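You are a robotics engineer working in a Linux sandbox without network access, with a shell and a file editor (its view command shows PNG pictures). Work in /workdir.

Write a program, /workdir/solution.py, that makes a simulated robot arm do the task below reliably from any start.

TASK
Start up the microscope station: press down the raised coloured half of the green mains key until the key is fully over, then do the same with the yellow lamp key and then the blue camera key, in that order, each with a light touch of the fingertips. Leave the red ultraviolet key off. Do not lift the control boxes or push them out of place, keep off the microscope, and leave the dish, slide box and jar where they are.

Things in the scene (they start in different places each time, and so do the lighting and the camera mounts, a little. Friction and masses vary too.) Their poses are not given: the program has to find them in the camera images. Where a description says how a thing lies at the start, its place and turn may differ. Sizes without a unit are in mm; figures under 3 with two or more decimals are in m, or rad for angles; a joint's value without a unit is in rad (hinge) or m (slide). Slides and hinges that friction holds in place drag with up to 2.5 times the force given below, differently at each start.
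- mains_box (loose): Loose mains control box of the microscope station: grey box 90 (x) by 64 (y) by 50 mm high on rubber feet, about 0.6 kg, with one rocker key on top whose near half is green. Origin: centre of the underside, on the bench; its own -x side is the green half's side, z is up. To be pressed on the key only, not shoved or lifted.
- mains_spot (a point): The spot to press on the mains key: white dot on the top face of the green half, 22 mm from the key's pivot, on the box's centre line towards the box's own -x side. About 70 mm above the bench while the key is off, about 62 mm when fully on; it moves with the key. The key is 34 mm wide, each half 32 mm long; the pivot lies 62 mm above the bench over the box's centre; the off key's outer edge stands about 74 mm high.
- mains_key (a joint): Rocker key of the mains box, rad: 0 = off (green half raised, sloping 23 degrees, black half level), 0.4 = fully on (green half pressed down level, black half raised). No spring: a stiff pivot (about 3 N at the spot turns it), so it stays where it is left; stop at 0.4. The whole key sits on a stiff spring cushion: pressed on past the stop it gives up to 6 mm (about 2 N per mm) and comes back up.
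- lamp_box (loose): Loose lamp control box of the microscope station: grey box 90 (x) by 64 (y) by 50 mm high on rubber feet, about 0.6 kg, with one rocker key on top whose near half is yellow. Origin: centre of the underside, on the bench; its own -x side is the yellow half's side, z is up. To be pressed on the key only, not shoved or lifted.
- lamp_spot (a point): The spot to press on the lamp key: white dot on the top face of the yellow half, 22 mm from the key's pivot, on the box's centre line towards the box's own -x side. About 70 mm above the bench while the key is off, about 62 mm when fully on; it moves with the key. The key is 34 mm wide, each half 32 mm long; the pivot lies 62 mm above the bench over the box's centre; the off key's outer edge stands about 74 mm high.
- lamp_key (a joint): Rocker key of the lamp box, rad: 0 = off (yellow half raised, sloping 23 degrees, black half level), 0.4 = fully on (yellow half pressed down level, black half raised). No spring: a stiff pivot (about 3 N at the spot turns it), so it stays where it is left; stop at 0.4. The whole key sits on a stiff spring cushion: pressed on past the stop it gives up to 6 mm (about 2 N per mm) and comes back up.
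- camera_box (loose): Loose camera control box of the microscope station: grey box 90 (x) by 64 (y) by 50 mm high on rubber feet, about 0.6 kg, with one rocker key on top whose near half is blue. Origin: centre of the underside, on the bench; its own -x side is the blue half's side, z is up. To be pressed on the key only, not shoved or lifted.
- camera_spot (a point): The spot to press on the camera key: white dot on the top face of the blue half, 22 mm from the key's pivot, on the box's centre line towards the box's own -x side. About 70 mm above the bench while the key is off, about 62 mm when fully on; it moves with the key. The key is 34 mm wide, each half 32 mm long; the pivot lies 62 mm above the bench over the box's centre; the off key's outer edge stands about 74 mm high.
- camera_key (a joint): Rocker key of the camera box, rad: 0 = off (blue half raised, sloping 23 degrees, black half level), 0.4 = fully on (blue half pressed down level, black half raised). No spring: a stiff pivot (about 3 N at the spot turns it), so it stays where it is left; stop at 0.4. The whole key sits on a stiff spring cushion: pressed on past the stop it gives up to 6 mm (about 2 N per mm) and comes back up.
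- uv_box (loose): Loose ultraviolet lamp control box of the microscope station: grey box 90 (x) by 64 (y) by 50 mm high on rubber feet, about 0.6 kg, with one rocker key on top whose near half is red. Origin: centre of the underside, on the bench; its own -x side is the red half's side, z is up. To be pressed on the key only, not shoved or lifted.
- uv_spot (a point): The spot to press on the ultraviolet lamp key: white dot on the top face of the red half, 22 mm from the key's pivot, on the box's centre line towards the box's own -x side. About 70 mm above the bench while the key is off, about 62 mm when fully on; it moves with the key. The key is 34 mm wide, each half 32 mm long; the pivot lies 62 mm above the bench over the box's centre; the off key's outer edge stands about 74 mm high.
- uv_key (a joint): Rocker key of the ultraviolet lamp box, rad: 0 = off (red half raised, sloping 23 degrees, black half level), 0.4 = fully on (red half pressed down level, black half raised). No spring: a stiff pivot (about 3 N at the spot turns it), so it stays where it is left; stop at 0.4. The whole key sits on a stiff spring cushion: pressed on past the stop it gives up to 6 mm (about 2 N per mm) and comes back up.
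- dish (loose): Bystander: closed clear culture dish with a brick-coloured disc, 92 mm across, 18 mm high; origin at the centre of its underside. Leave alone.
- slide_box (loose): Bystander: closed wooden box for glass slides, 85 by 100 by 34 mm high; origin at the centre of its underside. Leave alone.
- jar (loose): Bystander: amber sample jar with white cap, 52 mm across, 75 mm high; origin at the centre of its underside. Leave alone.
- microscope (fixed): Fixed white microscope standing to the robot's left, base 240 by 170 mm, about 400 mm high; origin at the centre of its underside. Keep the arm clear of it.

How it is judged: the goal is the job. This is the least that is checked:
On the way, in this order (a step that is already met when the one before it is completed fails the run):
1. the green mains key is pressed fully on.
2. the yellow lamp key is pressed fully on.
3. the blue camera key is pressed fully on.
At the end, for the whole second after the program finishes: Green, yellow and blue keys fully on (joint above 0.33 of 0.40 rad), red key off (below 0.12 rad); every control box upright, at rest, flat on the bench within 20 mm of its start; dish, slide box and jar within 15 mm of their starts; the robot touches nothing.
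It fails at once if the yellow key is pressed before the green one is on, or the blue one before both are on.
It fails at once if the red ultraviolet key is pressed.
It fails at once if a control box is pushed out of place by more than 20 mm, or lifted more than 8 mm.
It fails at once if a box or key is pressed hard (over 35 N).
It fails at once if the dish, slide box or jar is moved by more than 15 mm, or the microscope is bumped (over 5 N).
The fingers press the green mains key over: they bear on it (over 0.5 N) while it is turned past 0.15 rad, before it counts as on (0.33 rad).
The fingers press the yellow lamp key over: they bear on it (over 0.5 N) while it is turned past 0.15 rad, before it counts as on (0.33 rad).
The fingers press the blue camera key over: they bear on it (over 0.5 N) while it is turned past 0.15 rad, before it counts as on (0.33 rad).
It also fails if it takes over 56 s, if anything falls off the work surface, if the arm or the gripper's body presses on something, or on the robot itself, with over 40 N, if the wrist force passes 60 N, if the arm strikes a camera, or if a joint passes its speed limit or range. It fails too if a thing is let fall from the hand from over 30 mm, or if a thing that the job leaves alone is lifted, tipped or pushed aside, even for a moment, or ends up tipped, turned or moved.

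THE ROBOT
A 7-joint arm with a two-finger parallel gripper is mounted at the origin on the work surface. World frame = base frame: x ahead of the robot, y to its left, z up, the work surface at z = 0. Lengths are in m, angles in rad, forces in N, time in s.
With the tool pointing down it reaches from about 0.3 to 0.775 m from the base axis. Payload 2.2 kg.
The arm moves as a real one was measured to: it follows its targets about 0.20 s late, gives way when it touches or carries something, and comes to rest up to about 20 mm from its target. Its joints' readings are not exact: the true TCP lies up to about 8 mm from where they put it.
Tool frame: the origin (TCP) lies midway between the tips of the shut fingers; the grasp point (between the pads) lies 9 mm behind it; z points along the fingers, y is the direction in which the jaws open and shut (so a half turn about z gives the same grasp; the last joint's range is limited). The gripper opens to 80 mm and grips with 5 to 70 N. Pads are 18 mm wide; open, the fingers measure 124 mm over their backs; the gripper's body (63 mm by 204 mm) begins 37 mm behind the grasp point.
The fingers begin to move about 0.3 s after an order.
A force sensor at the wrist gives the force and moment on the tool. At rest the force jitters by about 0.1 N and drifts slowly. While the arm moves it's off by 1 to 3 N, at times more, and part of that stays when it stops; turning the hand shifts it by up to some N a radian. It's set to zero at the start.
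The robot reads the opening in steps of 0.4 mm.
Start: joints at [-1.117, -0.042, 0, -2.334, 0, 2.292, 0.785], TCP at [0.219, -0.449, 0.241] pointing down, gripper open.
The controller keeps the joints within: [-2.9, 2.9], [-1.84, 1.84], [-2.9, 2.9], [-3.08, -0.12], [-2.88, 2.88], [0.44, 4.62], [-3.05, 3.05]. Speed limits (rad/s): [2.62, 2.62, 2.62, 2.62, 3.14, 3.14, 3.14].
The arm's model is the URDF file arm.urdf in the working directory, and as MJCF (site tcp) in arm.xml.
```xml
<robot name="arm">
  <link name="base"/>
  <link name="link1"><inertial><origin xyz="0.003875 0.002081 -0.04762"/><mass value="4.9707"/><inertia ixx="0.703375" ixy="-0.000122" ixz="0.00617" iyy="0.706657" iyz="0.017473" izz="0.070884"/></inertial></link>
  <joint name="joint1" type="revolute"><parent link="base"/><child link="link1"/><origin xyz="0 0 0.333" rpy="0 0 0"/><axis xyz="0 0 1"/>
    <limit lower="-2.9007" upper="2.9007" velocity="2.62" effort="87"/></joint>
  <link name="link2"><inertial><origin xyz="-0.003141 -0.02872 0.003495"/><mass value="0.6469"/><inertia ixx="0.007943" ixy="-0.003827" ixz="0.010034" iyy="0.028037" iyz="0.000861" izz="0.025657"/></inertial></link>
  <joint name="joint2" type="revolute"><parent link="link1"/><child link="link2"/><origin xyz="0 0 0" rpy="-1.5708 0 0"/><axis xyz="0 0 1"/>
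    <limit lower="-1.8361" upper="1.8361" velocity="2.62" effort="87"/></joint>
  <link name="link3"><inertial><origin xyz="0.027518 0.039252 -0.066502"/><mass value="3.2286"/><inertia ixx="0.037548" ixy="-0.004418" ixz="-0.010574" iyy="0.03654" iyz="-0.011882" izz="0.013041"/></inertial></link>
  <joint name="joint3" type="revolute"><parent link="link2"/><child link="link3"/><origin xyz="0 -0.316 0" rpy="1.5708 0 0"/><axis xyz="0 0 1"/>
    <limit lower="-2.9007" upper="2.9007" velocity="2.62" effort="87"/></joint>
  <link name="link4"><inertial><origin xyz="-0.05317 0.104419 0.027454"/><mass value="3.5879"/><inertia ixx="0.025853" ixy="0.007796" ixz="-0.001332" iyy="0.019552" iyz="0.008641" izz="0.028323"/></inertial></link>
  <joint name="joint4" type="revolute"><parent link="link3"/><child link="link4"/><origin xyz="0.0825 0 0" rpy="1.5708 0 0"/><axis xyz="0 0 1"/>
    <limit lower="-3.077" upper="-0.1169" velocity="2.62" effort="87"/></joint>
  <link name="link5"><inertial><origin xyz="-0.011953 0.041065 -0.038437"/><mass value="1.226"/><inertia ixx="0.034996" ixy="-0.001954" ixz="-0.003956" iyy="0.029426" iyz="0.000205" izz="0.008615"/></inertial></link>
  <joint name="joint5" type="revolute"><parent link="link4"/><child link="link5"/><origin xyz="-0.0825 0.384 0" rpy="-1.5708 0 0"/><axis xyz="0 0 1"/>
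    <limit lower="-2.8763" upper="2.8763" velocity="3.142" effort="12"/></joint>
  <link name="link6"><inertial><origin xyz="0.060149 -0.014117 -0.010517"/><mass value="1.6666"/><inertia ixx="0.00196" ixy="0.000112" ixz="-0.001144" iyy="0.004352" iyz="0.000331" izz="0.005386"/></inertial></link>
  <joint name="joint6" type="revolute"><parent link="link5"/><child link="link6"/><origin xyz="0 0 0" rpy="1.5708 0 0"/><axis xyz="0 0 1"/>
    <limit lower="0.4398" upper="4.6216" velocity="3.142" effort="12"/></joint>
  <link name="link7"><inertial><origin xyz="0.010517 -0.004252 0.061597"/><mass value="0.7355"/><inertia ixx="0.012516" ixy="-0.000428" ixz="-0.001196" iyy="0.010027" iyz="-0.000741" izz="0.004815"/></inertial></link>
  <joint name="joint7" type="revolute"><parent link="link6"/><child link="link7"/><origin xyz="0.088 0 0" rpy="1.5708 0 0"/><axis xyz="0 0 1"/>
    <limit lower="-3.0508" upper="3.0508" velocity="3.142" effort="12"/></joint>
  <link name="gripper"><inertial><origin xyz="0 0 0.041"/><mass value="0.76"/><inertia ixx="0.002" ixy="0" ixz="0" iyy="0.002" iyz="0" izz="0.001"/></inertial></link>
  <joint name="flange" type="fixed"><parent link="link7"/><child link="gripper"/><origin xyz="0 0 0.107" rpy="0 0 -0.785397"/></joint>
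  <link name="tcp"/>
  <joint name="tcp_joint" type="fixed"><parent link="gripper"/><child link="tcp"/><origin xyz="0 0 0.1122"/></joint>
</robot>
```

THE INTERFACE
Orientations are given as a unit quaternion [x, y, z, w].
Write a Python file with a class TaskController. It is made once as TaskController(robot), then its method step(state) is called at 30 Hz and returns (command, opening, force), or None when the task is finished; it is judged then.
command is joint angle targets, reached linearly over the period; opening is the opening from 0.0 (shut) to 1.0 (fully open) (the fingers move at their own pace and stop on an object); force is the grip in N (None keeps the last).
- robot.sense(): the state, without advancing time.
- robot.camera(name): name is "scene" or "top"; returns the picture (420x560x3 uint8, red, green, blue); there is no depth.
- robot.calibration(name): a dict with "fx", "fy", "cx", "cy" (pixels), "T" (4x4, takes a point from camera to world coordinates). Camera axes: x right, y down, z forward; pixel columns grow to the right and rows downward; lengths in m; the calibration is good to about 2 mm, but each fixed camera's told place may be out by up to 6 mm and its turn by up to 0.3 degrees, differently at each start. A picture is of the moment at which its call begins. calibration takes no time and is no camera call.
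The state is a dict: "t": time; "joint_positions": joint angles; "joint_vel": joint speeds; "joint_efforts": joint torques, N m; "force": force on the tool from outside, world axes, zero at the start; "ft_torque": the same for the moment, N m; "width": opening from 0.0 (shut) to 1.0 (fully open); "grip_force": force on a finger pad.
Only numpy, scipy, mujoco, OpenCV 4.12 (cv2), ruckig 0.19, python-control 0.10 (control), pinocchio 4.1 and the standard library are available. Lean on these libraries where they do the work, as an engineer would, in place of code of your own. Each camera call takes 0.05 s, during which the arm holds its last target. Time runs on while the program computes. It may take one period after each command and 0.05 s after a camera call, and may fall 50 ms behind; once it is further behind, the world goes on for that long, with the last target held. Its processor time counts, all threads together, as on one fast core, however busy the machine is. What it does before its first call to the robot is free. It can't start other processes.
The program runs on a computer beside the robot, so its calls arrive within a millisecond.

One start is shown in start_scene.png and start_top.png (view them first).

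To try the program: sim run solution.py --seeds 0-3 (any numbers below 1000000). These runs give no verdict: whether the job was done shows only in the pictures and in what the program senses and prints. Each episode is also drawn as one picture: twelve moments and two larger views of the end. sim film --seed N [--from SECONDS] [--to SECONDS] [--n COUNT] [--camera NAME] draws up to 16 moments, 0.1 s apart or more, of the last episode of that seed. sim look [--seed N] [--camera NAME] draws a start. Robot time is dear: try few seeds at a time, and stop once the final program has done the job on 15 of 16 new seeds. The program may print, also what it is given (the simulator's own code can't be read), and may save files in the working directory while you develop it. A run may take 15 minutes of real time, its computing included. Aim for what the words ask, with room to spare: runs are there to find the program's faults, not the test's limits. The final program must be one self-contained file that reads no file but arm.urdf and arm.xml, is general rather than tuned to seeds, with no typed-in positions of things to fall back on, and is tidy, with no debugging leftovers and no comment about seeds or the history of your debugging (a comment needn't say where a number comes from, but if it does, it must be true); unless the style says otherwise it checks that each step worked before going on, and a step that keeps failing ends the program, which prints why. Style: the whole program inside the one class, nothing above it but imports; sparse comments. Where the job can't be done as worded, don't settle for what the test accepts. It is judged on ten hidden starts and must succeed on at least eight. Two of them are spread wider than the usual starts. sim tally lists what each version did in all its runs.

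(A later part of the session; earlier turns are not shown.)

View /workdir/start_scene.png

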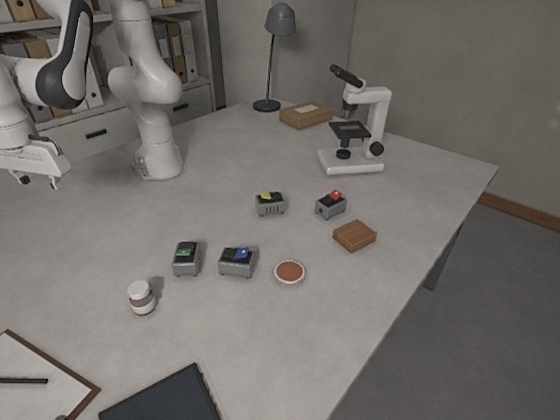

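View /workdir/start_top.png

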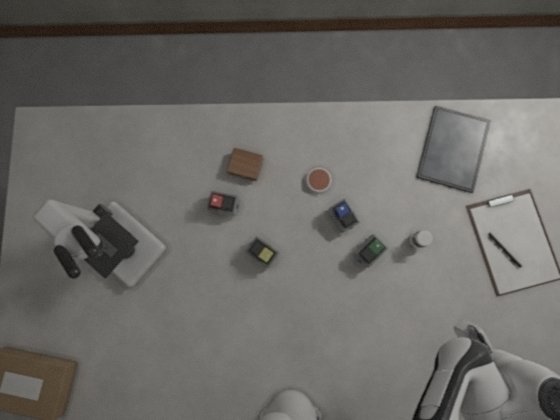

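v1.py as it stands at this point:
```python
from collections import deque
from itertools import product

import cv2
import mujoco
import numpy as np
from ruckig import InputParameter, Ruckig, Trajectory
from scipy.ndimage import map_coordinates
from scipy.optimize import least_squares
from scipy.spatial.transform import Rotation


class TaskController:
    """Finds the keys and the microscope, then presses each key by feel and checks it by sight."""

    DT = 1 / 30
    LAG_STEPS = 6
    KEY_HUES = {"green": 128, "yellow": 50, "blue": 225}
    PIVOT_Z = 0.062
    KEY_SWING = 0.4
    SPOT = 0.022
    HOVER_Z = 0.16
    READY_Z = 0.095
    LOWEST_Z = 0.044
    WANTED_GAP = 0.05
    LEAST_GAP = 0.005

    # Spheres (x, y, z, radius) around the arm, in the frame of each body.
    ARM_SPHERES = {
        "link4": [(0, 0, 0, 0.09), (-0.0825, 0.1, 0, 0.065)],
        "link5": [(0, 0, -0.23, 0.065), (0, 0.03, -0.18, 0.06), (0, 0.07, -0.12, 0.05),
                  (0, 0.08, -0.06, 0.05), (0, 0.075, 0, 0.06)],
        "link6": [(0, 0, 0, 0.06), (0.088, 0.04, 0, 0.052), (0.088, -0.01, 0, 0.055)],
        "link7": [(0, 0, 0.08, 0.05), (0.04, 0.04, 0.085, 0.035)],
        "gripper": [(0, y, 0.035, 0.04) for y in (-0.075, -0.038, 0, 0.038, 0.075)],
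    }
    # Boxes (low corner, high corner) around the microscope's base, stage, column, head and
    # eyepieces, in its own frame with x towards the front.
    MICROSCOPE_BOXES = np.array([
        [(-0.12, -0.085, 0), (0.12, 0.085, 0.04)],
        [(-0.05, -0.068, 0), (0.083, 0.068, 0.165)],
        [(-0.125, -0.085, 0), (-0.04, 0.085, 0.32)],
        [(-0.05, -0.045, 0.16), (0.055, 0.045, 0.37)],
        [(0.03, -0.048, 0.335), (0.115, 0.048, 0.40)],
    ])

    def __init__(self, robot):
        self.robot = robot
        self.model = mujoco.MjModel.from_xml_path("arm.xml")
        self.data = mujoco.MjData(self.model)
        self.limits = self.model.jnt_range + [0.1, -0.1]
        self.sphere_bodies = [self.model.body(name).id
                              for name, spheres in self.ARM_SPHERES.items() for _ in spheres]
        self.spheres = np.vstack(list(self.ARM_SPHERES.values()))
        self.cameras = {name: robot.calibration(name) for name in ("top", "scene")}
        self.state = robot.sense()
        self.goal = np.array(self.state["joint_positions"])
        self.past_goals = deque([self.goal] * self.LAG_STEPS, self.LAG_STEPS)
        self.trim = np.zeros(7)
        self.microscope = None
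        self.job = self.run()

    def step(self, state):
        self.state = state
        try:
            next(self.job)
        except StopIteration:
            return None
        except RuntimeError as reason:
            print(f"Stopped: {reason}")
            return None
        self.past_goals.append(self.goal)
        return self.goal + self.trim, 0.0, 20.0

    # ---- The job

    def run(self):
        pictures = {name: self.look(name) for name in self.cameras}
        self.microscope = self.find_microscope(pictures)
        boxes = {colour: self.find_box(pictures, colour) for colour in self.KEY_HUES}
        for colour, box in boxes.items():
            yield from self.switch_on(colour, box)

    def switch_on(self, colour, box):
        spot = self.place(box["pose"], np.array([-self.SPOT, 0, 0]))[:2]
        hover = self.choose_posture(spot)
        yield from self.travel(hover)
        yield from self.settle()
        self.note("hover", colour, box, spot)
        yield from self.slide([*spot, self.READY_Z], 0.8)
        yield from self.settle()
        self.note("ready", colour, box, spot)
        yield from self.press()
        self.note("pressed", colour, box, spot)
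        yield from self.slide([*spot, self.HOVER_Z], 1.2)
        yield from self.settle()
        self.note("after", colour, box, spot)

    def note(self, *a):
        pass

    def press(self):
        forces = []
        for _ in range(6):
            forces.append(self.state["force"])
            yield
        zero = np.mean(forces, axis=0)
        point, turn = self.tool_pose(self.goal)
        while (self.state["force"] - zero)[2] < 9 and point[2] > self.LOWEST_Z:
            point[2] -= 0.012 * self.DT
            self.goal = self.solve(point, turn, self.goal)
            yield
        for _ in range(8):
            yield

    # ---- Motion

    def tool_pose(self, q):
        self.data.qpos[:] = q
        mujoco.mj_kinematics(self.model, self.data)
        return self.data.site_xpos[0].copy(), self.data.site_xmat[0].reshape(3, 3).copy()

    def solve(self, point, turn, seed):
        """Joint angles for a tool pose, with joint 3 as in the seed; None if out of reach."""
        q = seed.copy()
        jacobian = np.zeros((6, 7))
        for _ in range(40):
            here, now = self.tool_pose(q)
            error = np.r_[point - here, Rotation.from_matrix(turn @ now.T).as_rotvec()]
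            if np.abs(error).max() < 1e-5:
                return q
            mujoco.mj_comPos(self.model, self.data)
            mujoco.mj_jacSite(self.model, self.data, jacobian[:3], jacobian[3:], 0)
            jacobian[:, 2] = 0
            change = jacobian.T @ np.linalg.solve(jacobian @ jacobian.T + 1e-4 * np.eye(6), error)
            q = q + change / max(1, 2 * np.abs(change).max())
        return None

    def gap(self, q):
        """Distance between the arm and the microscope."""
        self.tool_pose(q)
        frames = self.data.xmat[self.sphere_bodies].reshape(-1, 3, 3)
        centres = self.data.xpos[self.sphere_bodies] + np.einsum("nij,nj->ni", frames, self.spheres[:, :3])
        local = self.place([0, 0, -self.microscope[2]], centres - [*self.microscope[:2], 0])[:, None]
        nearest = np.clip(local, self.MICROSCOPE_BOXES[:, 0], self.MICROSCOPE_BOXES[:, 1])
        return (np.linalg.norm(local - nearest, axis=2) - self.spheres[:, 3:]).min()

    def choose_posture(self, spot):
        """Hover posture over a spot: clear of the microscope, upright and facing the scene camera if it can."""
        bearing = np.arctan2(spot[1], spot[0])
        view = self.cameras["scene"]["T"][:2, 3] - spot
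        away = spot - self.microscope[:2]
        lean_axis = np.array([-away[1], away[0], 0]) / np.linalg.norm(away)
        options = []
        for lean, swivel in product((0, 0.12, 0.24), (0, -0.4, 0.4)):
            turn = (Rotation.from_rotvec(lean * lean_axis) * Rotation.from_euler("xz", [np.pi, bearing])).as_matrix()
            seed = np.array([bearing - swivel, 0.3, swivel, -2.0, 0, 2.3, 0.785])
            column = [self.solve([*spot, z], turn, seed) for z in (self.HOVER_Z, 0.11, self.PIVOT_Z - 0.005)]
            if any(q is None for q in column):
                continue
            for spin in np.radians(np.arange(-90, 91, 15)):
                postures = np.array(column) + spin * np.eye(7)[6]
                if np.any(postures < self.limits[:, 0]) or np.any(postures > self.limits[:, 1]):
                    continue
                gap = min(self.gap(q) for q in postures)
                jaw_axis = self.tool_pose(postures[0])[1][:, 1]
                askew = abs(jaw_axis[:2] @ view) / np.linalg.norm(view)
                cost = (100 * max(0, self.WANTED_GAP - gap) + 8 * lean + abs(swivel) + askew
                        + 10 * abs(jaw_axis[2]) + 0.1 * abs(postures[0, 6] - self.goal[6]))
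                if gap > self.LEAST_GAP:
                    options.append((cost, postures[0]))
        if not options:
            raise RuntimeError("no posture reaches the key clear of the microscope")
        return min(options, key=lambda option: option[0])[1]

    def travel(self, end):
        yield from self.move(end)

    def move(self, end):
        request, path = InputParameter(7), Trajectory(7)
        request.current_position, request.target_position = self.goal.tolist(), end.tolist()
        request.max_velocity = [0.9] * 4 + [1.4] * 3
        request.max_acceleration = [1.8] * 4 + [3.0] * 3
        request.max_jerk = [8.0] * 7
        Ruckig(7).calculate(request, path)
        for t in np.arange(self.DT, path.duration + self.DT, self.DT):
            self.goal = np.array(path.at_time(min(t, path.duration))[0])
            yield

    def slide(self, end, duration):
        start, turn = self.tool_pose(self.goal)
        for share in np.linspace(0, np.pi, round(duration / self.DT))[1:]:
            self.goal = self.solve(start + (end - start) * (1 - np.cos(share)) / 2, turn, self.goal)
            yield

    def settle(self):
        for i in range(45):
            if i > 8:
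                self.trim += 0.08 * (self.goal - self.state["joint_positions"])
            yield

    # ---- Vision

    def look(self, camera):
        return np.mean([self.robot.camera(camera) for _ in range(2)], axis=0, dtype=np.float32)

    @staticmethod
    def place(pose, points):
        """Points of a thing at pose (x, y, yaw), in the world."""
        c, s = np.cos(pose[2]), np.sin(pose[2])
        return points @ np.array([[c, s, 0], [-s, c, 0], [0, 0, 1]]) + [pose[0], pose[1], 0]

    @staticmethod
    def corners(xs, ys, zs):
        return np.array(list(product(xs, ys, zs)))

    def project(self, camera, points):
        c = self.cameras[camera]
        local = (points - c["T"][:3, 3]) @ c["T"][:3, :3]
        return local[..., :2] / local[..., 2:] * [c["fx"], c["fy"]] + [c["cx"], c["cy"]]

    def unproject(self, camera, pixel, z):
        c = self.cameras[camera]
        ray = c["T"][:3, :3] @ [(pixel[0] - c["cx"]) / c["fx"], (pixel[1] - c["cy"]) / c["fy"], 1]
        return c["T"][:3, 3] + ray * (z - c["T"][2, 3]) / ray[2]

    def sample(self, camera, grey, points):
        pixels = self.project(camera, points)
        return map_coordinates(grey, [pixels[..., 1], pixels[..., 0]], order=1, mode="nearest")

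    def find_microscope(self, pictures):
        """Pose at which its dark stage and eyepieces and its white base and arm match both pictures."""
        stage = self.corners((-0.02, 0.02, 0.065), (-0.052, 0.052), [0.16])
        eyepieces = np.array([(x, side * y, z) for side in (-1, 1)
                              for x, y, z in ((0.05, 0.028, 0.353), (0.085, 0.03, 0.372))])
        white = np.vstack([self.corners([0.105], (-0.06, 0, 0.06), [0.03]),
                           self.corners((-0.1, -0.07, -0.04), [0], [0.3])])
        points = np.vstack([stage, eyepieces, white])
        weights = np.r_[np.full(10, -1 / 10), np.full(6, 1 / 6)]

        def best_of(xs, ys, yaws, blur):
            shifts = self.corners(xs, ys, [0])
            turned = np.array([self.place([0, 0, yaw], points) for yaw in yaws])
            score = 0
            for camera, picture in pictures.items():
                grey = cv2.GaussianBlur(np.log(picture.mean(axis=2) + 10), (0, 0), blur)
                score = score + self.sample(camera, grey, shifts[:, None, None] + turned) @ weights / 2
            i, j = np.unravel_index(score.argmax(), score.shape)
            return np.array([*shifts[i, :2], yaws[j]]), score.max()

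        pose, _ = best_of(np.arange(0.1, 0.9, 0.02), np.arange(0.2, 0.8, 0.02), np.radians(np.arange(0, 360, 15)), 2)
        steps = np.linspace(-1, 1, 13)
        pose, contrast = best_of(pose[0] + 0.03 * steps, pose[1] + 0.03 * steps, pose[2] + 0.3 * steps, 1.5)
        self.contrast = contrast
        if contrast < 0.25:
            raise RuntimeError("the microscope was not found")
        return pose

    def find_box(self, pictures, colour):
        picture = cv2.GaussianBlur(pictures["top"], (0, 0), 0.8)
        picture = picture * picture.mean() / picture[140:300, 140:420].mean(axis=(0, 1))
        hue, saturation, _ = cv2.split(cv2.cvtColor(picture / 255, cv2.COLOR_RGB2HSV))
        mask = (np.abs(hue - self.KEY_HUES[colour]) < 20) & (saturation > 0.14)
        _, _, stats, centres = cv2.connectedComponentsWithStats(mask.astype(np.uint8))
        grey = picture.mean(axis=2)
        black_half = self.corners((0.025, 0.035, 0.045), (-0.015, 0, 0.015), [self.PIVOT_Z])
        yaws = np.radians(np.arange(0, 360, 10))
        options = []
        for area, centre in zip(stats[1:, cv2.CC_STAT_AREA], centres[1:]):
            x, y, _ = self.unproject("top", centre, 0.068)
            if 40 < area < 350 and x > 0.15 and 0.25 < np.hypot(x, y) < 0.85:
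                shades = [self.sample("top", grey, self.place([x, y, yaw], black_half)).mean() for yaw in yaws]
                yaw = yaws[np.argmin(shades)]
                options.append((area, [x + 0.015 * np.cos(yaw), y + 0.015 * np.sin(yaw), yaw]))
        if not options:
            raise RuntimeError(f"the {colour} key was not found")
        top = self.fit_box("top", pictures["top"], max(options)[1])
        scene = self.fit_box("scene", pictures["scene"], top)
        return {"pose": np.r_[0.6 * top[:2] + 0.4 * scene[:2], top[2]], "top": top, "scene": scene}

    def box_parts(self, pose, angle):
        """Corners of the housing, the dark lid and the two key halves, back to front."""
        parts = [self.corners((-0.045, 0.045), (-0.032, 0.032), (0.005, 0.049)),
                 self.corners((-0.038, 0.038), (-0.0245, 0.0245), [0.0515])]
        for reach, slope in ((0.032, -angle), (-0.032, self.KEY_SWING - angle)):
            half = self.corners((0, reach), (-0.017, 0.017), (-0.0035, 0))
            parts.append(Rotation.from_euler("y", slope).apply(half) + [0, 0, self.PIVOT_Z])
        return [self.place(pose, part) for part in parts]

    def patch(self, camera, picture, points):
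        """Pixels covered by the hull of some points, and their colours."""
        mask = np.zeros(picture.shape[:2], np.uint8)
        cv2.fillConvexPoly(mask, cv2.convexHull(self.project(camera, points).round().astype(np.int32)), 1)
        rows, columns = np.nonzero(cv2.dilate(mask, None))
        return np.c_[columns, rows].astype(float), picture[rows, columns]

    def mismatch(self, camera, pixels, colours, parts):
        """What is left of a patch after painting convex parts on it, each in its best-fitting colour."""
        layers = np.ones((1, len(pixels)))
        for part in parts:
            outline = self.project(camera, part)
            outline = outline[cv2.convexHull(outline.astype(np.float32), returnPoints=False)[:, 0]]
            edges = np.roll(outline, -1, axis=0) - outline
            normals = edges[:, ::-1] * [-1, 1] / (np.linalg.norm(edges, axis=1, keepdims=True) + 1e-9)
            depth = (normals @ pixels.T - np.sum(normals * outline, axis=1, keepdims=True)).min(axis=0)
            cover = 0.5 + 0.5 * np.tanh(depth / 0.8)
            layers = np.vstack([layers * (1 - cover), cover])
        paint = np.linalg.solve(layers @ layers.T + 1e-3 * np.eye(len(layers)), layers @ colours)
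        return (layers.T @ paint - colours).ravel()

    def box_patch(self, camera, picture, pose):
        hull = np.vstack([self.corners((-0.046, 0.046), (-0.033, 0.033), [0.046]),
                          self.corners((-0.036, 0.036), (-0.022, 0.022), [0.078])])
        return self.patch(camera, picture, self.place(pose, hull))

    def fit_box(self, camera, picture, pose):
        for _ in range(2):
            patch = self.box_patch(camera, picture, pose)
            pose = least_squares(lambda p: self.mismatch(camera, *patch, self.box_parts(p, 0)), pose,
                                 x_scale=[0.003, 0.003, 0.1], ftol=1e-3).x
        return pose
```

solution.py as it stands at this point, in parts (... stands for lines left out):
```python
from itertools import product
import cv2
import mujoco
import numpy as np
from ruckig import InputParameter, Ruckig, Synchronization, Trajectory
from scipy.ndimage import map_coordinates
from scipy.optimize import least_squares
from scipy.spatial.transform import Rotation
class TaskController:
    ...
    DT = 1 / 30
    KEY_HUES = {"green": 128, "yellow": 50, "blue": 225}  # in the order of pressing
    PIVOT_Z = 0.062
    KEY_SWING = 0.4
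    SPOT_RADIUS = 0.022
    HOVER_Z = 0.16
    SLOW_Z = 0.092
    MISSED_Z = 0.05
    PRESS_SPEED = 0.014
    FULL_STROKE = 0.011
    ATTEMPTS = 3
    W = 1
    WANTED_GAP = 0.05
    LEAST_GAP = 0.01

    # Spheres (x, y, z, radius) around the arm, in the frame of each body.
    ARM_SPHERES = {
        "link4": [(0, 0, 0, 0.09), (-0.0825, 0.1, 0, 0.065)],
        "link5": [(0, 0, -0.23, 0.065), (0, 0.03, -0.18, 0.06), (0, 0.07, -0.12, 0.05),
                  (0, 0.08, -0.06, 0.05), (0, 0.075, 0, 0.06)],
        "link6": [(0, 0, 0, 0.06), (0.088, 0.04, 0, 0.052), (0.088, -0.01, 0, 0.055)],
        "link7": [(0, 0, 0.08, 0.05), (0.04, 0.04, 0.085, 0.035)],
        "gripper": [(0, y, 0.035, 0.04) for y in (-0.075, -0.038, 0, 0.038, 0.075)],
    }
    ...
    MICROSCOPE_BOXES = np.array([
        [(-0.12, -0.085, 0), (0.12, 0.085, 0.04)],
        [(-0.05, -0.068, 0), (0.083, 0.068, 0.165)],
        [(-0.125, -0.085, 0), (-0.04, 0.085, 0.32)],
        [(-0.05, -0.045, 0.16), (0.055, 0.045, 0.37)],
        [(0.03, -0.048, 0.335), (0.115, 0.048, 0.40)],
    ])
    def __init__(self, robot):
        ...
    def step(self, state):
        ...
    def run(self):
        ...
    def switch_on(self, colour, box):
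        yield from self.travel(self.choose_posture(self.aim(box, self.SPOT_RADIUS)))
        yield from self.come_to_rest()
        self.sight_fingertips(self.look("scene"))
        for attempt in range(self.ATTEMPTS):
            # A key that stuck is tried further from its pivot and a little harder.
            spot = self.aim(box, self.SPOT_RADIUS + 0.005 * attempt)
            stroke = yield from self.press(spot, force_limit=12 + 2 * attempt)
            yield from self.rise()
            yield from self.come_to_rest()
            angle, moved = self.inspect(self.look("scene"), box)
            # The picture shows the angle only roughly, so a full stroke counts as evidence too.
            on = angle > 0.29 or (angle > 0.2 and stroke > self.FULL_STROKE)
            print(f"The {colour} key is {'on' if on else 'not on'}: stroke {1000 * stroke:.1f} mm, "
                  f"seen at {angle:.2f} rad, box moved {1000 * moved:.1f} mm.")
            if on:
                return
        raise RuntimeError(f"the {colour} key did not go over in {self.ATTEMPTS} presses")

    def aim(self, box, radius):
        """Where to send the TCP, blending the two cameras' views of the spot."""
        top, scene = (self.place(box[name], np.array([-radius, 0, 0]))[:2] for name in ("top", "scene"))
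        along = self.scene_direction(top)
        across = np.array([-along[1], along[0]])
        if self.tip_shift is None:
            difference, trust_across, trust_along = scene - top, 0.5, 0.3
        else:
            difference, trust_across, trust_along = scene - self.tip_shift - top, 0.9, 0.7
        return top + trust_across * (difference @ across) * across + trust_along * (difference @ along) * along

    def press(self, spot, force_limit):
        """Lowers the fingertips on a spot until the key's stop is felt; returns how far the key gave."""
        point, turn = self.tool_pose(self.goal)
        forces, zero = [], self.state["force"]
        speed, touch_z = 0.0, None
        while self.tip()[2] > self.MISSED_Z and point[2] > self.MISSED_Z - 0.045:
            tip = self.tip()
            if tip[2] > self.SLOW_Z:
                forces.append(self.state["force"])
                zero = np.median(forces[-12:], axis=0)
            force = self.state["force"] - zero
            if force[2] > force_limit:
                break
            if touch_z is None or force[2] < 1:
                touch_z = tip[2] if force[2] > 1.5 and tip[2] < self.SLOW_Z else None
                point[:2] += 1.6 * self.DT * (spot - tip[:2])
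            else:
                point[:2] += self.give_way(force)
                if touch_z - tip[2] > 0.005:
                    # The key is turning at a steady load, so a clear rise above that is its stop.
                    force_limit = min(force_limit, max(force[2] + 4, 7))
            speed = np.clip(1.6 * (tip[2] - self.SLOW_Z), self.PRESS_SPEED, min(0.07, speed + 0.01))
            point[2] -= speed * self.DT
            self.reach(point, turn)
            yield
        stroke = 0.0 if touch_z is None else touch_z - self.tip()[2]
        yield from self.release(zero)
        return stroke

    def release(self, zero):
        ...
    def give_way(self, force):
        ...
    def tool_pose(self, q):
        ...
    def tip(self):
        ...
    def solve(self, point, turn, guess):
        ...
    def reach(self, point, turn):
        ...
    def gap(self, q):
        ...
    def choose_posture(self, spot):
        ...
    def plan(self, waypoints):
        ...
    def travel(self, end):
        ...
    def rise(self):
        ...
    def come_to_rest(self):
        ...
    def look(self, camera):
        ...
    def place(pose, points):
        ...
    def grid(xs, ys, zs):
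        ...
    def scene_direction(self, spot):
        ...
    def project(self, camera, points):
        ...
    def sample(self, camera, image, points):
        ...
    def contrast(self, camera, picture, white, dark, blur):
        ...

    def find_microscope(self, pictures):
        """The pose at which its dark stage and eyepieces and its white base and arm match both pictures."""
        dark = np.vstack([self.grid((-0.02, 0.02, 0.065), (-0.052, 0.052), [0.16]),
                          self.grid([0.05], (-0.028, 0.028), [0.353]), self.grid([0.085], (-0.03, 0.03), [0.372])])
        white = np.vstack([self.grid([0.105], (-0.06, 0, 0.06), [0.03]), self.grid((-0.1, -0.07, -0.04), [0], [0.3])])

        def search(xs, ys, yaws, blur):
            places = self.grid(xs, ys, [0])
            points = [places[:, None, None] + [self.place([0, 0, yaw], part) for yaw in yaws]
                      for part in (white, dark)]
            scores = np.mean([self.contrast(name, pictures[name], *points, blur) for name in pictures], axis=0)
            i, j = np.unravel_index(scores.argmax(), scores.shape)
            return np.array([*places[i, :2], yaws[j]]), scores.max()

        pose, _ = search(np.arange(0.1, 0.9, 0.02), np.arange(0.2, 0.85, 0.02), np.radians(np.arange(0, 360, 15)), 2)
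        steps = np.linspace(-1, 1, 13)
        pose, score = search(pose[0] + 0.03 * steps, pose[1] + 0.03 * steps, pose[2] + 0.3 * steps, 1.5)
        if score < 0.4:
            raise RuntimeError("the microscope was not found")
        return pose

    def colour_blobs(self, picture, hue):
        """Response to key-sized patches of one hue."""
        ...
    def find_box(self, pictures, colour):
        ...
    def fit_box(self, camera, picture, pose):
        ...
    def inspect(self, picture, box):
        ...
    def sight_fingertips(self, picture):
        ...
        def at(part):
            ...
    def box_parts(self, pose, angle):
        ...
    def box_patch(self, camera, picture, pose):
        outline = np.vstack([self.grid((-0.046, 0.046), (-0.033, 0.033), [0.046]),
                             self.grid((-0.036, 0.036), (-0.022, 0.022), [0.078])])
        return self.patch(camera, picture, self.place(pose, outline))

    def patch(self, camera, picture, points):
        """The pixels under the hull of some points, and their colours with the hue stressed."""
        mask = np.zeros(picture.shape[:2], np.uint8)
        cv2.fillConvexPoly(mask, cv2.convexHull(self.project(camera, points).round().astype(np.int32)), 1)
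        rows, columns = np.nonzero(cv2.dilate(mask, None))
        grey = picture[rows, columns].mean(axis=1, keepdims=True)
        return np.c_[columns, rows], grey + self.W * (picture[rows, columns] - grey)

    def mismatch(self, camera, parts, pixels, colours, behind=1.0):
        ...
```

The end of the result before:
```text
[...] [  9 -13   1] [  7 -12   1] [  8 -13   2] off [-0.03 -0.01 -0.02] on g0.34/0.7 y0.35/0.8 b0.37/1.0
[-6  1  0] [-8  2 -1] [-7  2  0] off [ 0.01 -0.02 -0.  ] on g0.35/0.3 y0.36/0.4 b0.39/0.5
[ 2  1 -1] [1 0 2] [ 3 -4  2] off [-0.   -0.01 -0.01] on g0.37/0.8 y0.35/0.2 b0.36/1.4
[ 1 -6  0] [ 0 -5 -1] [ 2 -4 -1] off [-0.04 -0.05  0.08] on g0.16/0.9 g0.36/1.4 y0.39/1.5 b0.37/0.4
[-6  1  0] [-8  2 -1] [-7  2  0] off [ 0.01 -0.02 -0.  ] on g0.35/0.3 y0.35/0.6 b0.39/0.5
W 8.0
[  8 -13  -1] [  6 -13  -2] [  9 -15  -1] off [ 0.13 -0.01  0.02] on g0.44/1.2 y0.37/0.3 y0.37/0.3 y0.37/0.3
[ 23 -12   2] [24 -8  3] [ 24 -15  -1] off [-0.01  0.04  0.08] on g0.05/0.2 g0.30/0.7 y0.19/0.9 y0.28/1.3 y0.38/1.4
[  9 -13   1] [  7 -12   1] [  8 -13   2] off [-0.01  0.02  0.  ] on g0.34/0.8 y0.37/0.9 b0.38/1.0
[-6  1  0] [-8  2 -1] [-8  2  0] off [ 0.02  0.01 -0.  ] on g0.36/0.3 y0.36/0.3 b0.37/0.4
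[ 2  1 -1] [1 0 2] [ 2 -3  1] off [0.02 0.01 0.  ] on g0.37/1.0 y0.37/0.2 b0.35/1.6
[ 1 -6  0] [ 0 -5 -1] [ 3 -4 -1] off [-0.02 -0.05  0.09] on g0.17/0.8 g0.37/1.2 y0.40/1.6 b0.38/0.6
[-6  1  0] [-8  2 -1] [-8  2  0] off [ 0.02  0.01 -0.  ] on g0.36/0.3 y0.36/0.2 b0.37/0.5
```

```bash
cd /workdir; python - <<'E'
s=open('solution.py').read()
def rep(a,b):
    global s
    assert s.count(a)==1,a
    s=s.replace(a,b)
rep("    W = 1\n","")
rep('''and their colours with the hue stressed."""''','''and their colours."""''')
rep('''        grey = picture[rows, columns].mean(axis=1, keepdims=True)
        return np.c_[columns, rows], grey + self.W * (picture[rows, columns] - grey)
''','''        return np.c_[columns, rows], picture[rows, columns]
''')
rep('''        return self.patch(camera, picture, self.place(pose, outline))
''','''        pixels, colours = self.patch(camera, picture, self.place(pose, outline))
        # A key can be as bright as the bench behind it, so colour counts for more than brightness.
        grey = colours.mean(axis=1, keepdims=True)
        return pixels, grey + 5 * (colours - grey)
''')
rep("    FULL_STROKE = 0.011\n","    FORCE_LIMIT = 12.0\n")
rep("tried further from its pivot and a little harder.","tried further from its pivot.")
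rep("0.005 * attempt","0.007 * attempt")
rep("self.press(spot, force_limit=12 + 2 * attempt)","self.press(spot)")
rep('''            # The picture shows the angle only roughly, so a full stroke counts as evidence too.
            on = angle > 0.29 or (angle > 0.2 and stroke > self.FULL_STROKE)
''','''            # The picture shows the angle only roughly, so a key's full stroke counts as well.
            on = angle > 0.32 or 0.009 < stroke < 0.016
''')
rep("def press(self, spot, force_limit):","def press(self, spot):")
rep("returns how far the key gave.","returns how far the key stays down.")
rep("        speed, touch_z = 0.0, None\n","        speed, touch_z, force_limit = 0.0, None, self.FORCE_LIMIT\n")
rep('''        stroke = 0.0 if touch_z is None else touch_z - self.tip()[2]
        yield from self.release(zero)
        return stroke
''','''        yield from self.release(zero)
        return 0.0 if touch_z is None else touch_z - self.tip()[2]
''')
rep("top, 0.9, 0.7","top, 0.95, 0.8")
open('solution.py','w').write(s)
E
sed -i 's/,c.key_angle(p\[.scene.\],b).round(2)/,c.inspect(p["scene"],b)[0].round(2)/' off.py; OMP_NUM_THREADS=1 python off.py | cut -c1-110; sim run solution.py --seeds 110,115
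```

```text
data/g0_437554.pkl [0.455 0.58  4.127]
   green [ 0.485 -0.307  2.455] [  8.7 -12.6   1.2] 0.0349 0.0 0.564 41 0.07 -0.03
   yellow [0.681 0.005 4.575] [  7.4 -12.4   1.3] 0.0771 0.0003 0.328 49 0.06 -0.01
   blue [ 0.603 -0.148  1.803] [  7.6 -13.4   2.3] 0.0923 0.0007 0.47 39 0.07 -0.02
data/g1_462014.pkl [0.565 0.45  4.039]
   green [ 0.56  -0.137  2.345] [ 2.3  1.1 -0.8] 0.0266 1e-04 0.328 51 0.07 -0.0
   yellow [ 0.617 -0.015  3.787] [ 1.1 -0.2  1.7] 0.0612 0.0003 0.197 31 0.07 -0.01
   blue [0.499 0.256 5.732] [ 2.7 -3.5  1.7] 0.077 0.0013 0.047 62 0.07 -0.01
data/g2_448984.pkl [0.49  0.535 3.927]
   green [ 0.557 -0.141  3.681] [-6.1  1.3 -0.4] 0.0291 0.0 0.394 52 0.07 0.01
   yellow [0.635 0.17  5.216] [-8.2  1.9 -1.4] 0.0828 0.001 0.138 44 0.07 -0.02
   blue [0.448 0.298 5.83 ] [-7.3  1.7  0.2] 0.066 0.0008 0.058 82 0.07 -0.0
data/g3_455060.pkl [0.475 0.505 4.189]
   green [0.54  0.034 3.157] [-10.8   3.2   1.7] 0.0231 0.0 0.217 62 0.06 0.0
   yellow [ 0.557 -0.321  3.775] [-10.5  -0.3   2.9] 0.0872 0.0003 0.491 49 0.08 0.09
   blue [0.679 0.154 2.821] [-9.6  4.5  1.9] 0.068 0.0017 0.153 54 0.07 0.04
data/g4_438610.pkl [0.555 0.485 4.351]
   green [ 0.507 -0.169  0.406] [-1.6  0.8 -0.7] 0.031 1e-04 0.396 48 0.07 -0.02
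   yellow [0.697 0.056 4.681] [-1.8  4.9  0.6] 0.0741 0.0006 0.16 48 0.06 -0.05
   blue [0.519 0.217 2.904] [-4.4  4.7  0.7] 0.0536 0.0003 0.089 41 0.06 -0.01
data/g5_447508.pkl [0.515 0.485 3.615]
   green [0.544 0.198 0.595] [ 1.4 -5.7  0.2] 0.0233 1e-04 0.105 71 0.07 -0.04
   yellow [0.474 0.024 5.413] [ 0.3 -4.7 -1. ] 0.0531 0.0005 0.232 39 0.08 -0.06
   blue [ 0.653 -0.18   0.982] [ 2.5 -4.4 -0.8] 0.0821 0.0017 0.426 49 0.07 0.08
data/g6_474674.pkl [0.48  0.58  3.989]
   green [0.595 0.015 1.61 ] [ 4.5  0.9 -1.9] 0.0224 0.0 0.338 59 0.07 0.06
   yellow [ 0.604 -0.093  0.111] [ 2.6  1.1 -0.6] 0.0871 0.0022 0.409 26 0.07 0.03
   blue [0.435 0.328 0.132] [ 3.6  0.7 -1. ] 0.0497 0.0007 0.084 50 0.07 0.0
data/g7_434351.pkl [0.49  0.51  3.827]
   green [0.496 0.189 4.434] [1.8 4.9 1.5] 0.0306 0.0 0.098 73 0.06 -0.01
   yellow [ 0.577 -0.11   2.563] [0.3 3.  1.6] 0.0636 0.0003 0.37 44 0.07 0.03
   blue [ 0.613 -0.309  1.851] [-1.   2.  -0.4] 0.0781 0.0012 0.486 39 0.07 0.08
0 [0.01917188 0.038516   0.04608399 0.13194873] [ 60.  81. 122.]
[1.50473124 3.41548338 0.16355531 0.27787804] [0.14033443 0.9026091  0.00197651 0.01917188]
seed 110: ran (31.52 s, 0.48 s of it while the program computed)
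  peaks (forces smoothed over 0.04 s; joint_speed as a share of its limit): {'wrist_N': 9.99, 'joint_speed': 0.43}
  printed:
    The green key is on: stroke 11.5 mm, seen at 0.37 rad, box moved 0.8 mm.
    The yellow key is on: stroke 11.4 mm, seen at 0.39 rad, box moved 1.0 mm.
    The blue key is on: stroke 10.3 mm, seen at 0.38 rad, box moved 1.1 mm.
seed 115: ran (30.36 s, 0.49 s of it while the program computed)
  peaks (forces smoothed over 0.04 s; joint_speed as a share of its limit): {'wrist_N': 10.47, 'joint_speed': 0.35}
  printed:
    The green key is on: stroke 11.4 mm, seen at 0.45 rad, box moved 0.8 mm.
    The yellow key is on: stroke 11.4 mm, seen at 0.35 rad, box moved 0.2 mm.
    The blue key is on: stroke 10.6 mm, seen at 0.41 rad, box moved 0.1 mm.
seed 110 drawn, picture: /workdir/pics/film_35_110.png
seed 115 drawn, picture: /workdir/pics/film_35_115.png
2 run
```

```bash
cd /workdir; cat > stress.py <<'E'
import copy
from scipy.spatial.transform import Rotation as Ro
exec(open('fing.py').read().split('def mism')[0])
rng=np.random.default_rng(1);E=[];M=[];T=[];bad=0
for f in sorted(glob.glob('old/r_*')+glob.glob('old2/r_*')+glob.glob('data/r_*')):
    cams,log,notes=pickle.load(open(f,'rb'));p={n[1]:n[3].astype(np.float32) for n in notes[:2]}
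    hov=[n for n,m in zip(notes[2:],notes[3:]) if m[0]=='pressed' and n[0]=='look'][:3]
    def run(cams,g):
        c=TC(Fake(cams,log[0][0]));q={k:np.clip(v*g,0,255).astype(np.float32) for k,v in p.items()};c.backdrop=q['scene'].mean(2)/100
        m=c.find_microscope(q);B=[c.find_box(q,k) for k in c.KEY_HUES];tips=[]
        for n in hov:
            c.state=n[2];c.tip_shift=None;c.sight_fingertips(np.clip(n[3].astype(np.float32)*g,0,255).astype(np.float32))
            tips.append([np.nan]*2 if c.tip_shift is None else c.project('scene',c.tip()+[*c.tip_shift,0]))
        return m,np.array([c.project(k,c.place(b[k],np.array([-.022,0,.07]))) for b in B for k in b]),np.array(tips)
    m0,u0,t0=run(cams,1)
    for i in range(12):
        cc=copy.deepcopy(cams)
        for k in cc:
            u=lambda:(lambda v:v/np.linalg.norm(v))(rng.normal(size=3))
            cc[k]['T'][:3,3]+=.006*u();cc[k]['T'][:3,:3]=Ro.from_rotvec(np.radians(.3)*u()).as_matrix()@cc[k]['T'][:3,:3]
        try: m,u,t=run(cc,rng.uniform(.55,1.4)*rng.uniform(.9,1.1,3))
        except RuntimeError as e: print(f,e);bad+=1;continue
        E.append(abs(u-u0).max());M.append(abs(m-m0));T+=list(np.linalg.norm(t-t0,axis=1)[~np.isnan(t0[:,0])])
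T=np.array(T);print(bad,'spot px',np.max(E).round(2),'micro',np.max(M,0).round(3),'tip px',np.nanpercentile(T,[50,95,100]).round(2),np.isnan(T).sum(),len(T))
E
OMP_NUM_THREADS=1 python stress.py
```

```text
0 spot px 0.2 micro [0.045 0.05  0.15 ] tip px [0.03 0.17 1.99] 0 240
```

```bash
cd /workdir; python - <<'E'
s=open('solution.py').read()
def rep(a,b):
    global s
    assert s.count(a)==1,a
    s=s.replace(a,b)
rep("def search(xs, ys, yaws, blur):","def search(cameras, xs, ys, yaws, blur):")
rep("*points, blur) for name in pictures]","*points, blur) for name in cameras]")
rep('''        pose, _ = search(np.arange(0.1, 0.9, 0.02), np.arange(0.2, 0.85, 0.02), np.radians(np.arange(0, 360, 15)), 2)
        steps = np.linspace(-1, 1, 13)
        pose, score = search(pose[0] + 0.03 * steps, pose[1] + 0.03 * steps, pose[2] + 0.3 * steps, 1.5)
''','''        (x, y, yaw), _ = search(("top", "scene"), np.arange(0.1, 0.9, 0.02), np.arange(0.2, 0.85, 0.02),
                                np.radians(np.arange(0, 360, 15)), 2)
        steps = np.linspace(-1, 1, 21)
        pose, score = search(("top",), x + 0.06 * steps, y + 0.06 * steps, yaw + 0.5 * steps, 1.5)
''')
rep("its white base and arm match both pictures.","its white base and arm match the pictures.")
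open('cand.py','w').write(s)
E
cat > st2.py <<'E'
import copy,cand
from scipy.spatial.transform import Rotation as Ro
exec(open('fing.py').read().split('def mism')[0])
S=[]
for f in sorted(glob.glob('data/r_*')):
    cams,log,notes=pickle.load(open(f,'rb'));S.append((cams,{n[1]:n[3].astype(np.float32) for n in notes[:2]}))
for f in sorted(glob.glob('data/g*')):
    d=pickle.load(open(f,'rb'));S.append(({n:d[n+'_cal'] for n in('top','scene')},{n:np.mean(d[n],0).astype(np.float32) for n in('top','scene')}))
ims=[]
for cams,p in S:
  out=[]
  for K in(TC,cand.TaskController):
    rng=np.random.default_rng(1);c=K(Fake(cams,log[0][0]));m0=c.find_microscope(p);M=[]
    for i in range(10):
        cc=copy.deepcopy(cams)
        for k in cc:
            u=lambda:(lambda v:v/np.linalg.norm(v))(rng.normal(size=3))
            cc[k]['T'][:3,3]+=.006*u();cc[k]['T'][:3,:3]=Ro.from_rotvec(np.radians(.3)*u()).as_matrix()@cc[k]['T'][:3,:3]
        M.append(abs(K(Fake(cc,log[0][0])).find_microscope(p)-m0))
    out+=[m0.round(3),np.max(M,0).round(3)]
  print(*out)
  im=cv2.resize(p['top'],None,fx=2,fy=2).astype(np.uint8)
  for lo,hi in c.MICROSCOPE_BOXES[[0,1,4]]:
      u=c.project('top',c.place(m0,c.grid(*zip(lo,hi))))*2+.5;cv2.polylines(im,[cv2.convexHull(u.astype(np.int32))],True,(255,0,0))
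  ims.append(im[300:680,:380])
cv2.imwrite('m.png',np.vstack([np.hstack(ims[:5]),np.hstack(ims[5:10])])[:,:,::-1])
E
OMP_NUM_THREADS=1 python st2.py
```

View /workdir/m.png

```text
[0.4   0.465 3.877] [0.005 0.01  0.05 ] [0.4   0.472 3.927] [0.006 0.012 0.05 ]
[0.46  0.47  3.827] [0.01  0.005 0.05 ] [0.454 0.468 3.877] [0.006 0.008 0.05 ]
[0.455 0.58  4.127] [0.01 0.01 0.1 ] [0.484 0.598 4.027] [0.012 0.012 0.05 ]
[0.565 0.45  4.039] [0.01 0.01 0.1 ] [0.56  0.466 4.189] [0.012 0.012 0.062]
[0.49  0.535 3.927] [0.01  0.005 0.1  ] [0.5   0.534 3.777] [0.012 0.006 0.1  ]
[0.475 0.505 4.189] [0.005 0.005 0.05 ] [0.486 0.488 3.939] [0.006 0.008 0.15 ]
[0.555 0.485 4.351] [0.01 0.01 0.05] [0.554 0.48  4.351] [0.006 0.008 0.05 ]
[0.515 0.485 3.615] [0.01  0.015 0.05 ] [0.508 0.5   3.665] [0.008 0.014 0.05 ]
[0.48  0.58  3.989] [0.01 0.01 0.1 ] [0.474 0.58  4.039] [0.006 0.012 0.05 ]
[0.49  0.51  3.827] [0.01  0.005 0.05 ] [0.488 0.502 3.727] [0.008 0.012 0.1  ]
```

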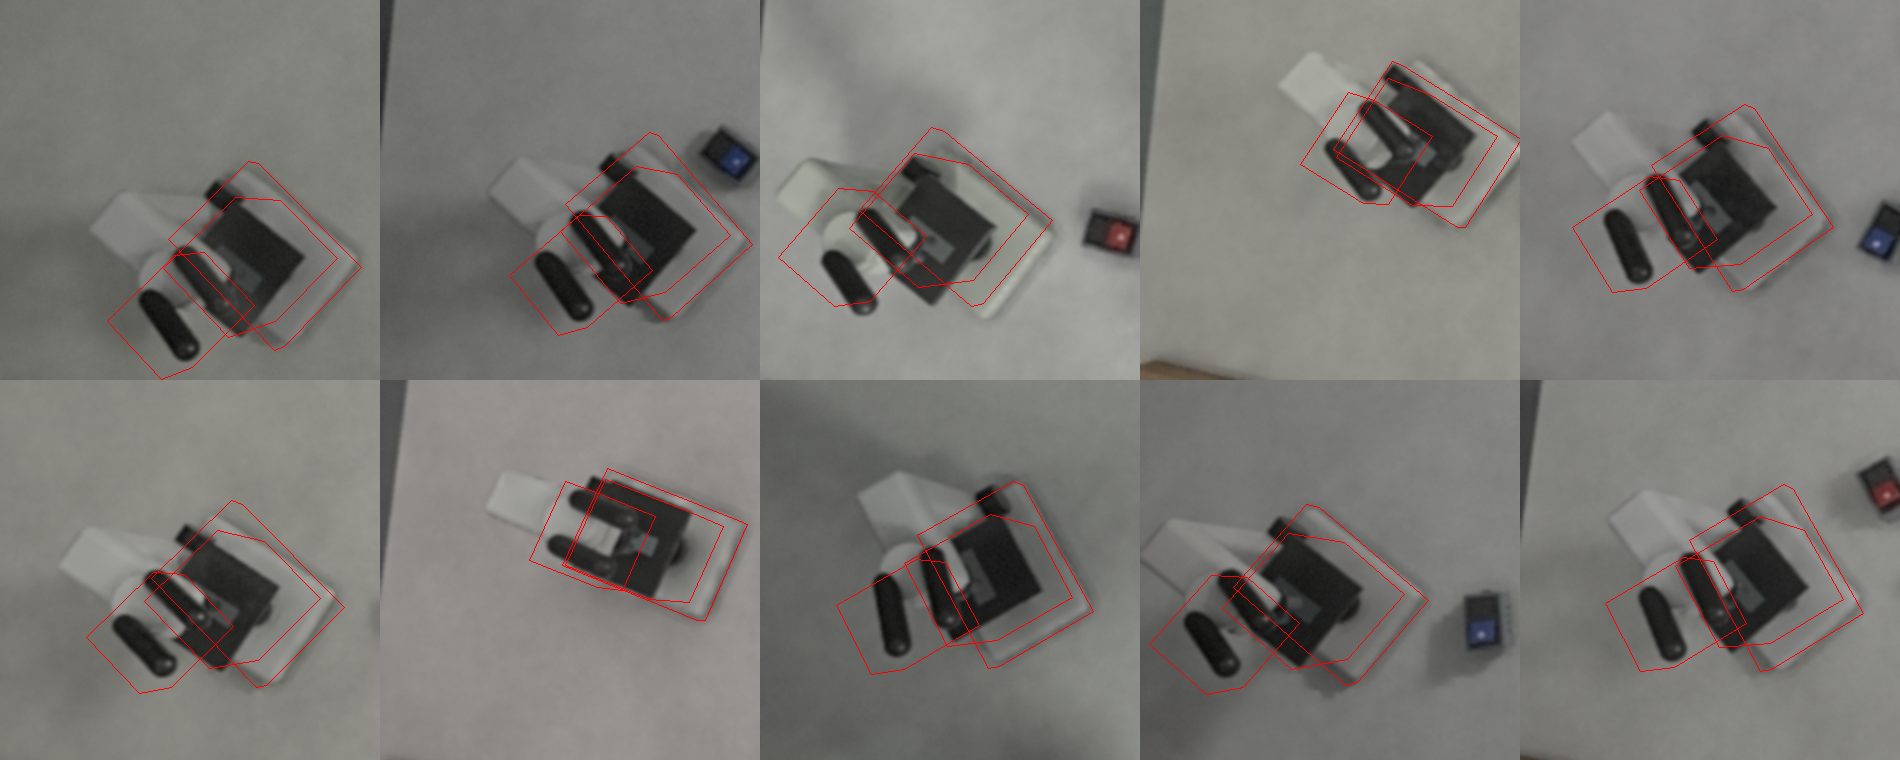

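```bash
cd /workdir; python - <<'E'
s=open('solution.py').read()
def rep(a,b):
    global s
    assert s.count(a)==1,a
    s=s.replace(a,b)
rep('''        white = np.vstack([self.grid([0.105], (-0.06, 0, 0.06), [0.03]), self.grid((-0.1, -0.07, -0.04), [0], [0.3])])
''','''        white = np.vstack([self.grid([0.105], (-0.06, 0, 0.06), [0.03]), self.grid((-0.1, -0.07, -0.04), [0], [0.3]),
                           self.grid([0.098], (-0.05, 0.05), [0.16]), self.grid([0.06], (-0.084, 0.084), [0.16])])
''')
rep("steps = np.linspace(-1, 1, 13)","steps = np.linspace(-1, 1, 21)")
rep("pose[0] + 0.03 * steps, pose[1] + 0.03 * steps, pose[2] + 0.3 * steps","pose[0] + 0.06 * steps, pose[1] + 0.06 * steps, pose[2] + 0.5 * steps")
open('solution.py','w').write(s)
open('cand.py','w').write(s.replace("        if score < 0.4:","        self.sc=score\n        if score < 0.4:"))
E
sed -i 's/print(\*out)/print(*out[2:],c.sc.round(2))/' st2.py; OMP_NUM_THREADS=1 python st2.py; OMP_NUM_THREADS=1 python stress.py
```

View /workdir/m.png

```text
[0.4   0.466 3.927] [0.008 0.008 0.05 ] 0.82
[0.454 0.466 3.865] [0.006 0.008 0.112] 0.93
[0.46  0.574 4.027] [0.006 0.012 0.1  ] 0.92
[0.566 0.446 4.027] [0.012 0.014 0.112] 0.96
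[0.494 0.534 3.777] [0.014 0.006 0.1  ] 0.96
[0.474 0.5   4.239] [0.008 0.006 0.1  ] 0.92
[0.554 0.48  4.339] [0.008 0.006 0.062] 0.98
[0.514 0.488 3.665] [0.008 0.012 0.1  ] 1.05
[0.474 0.58  4.039] [0.008 0.008 0.1  ] 0.91
[0.486 0.506 3.827] [0.012 0.008 0.05 ] 0.91
0 spot px 0.2 micro [0.012 0.014 0.162] tip px [0.03 0.17 1.99] 0 240
```

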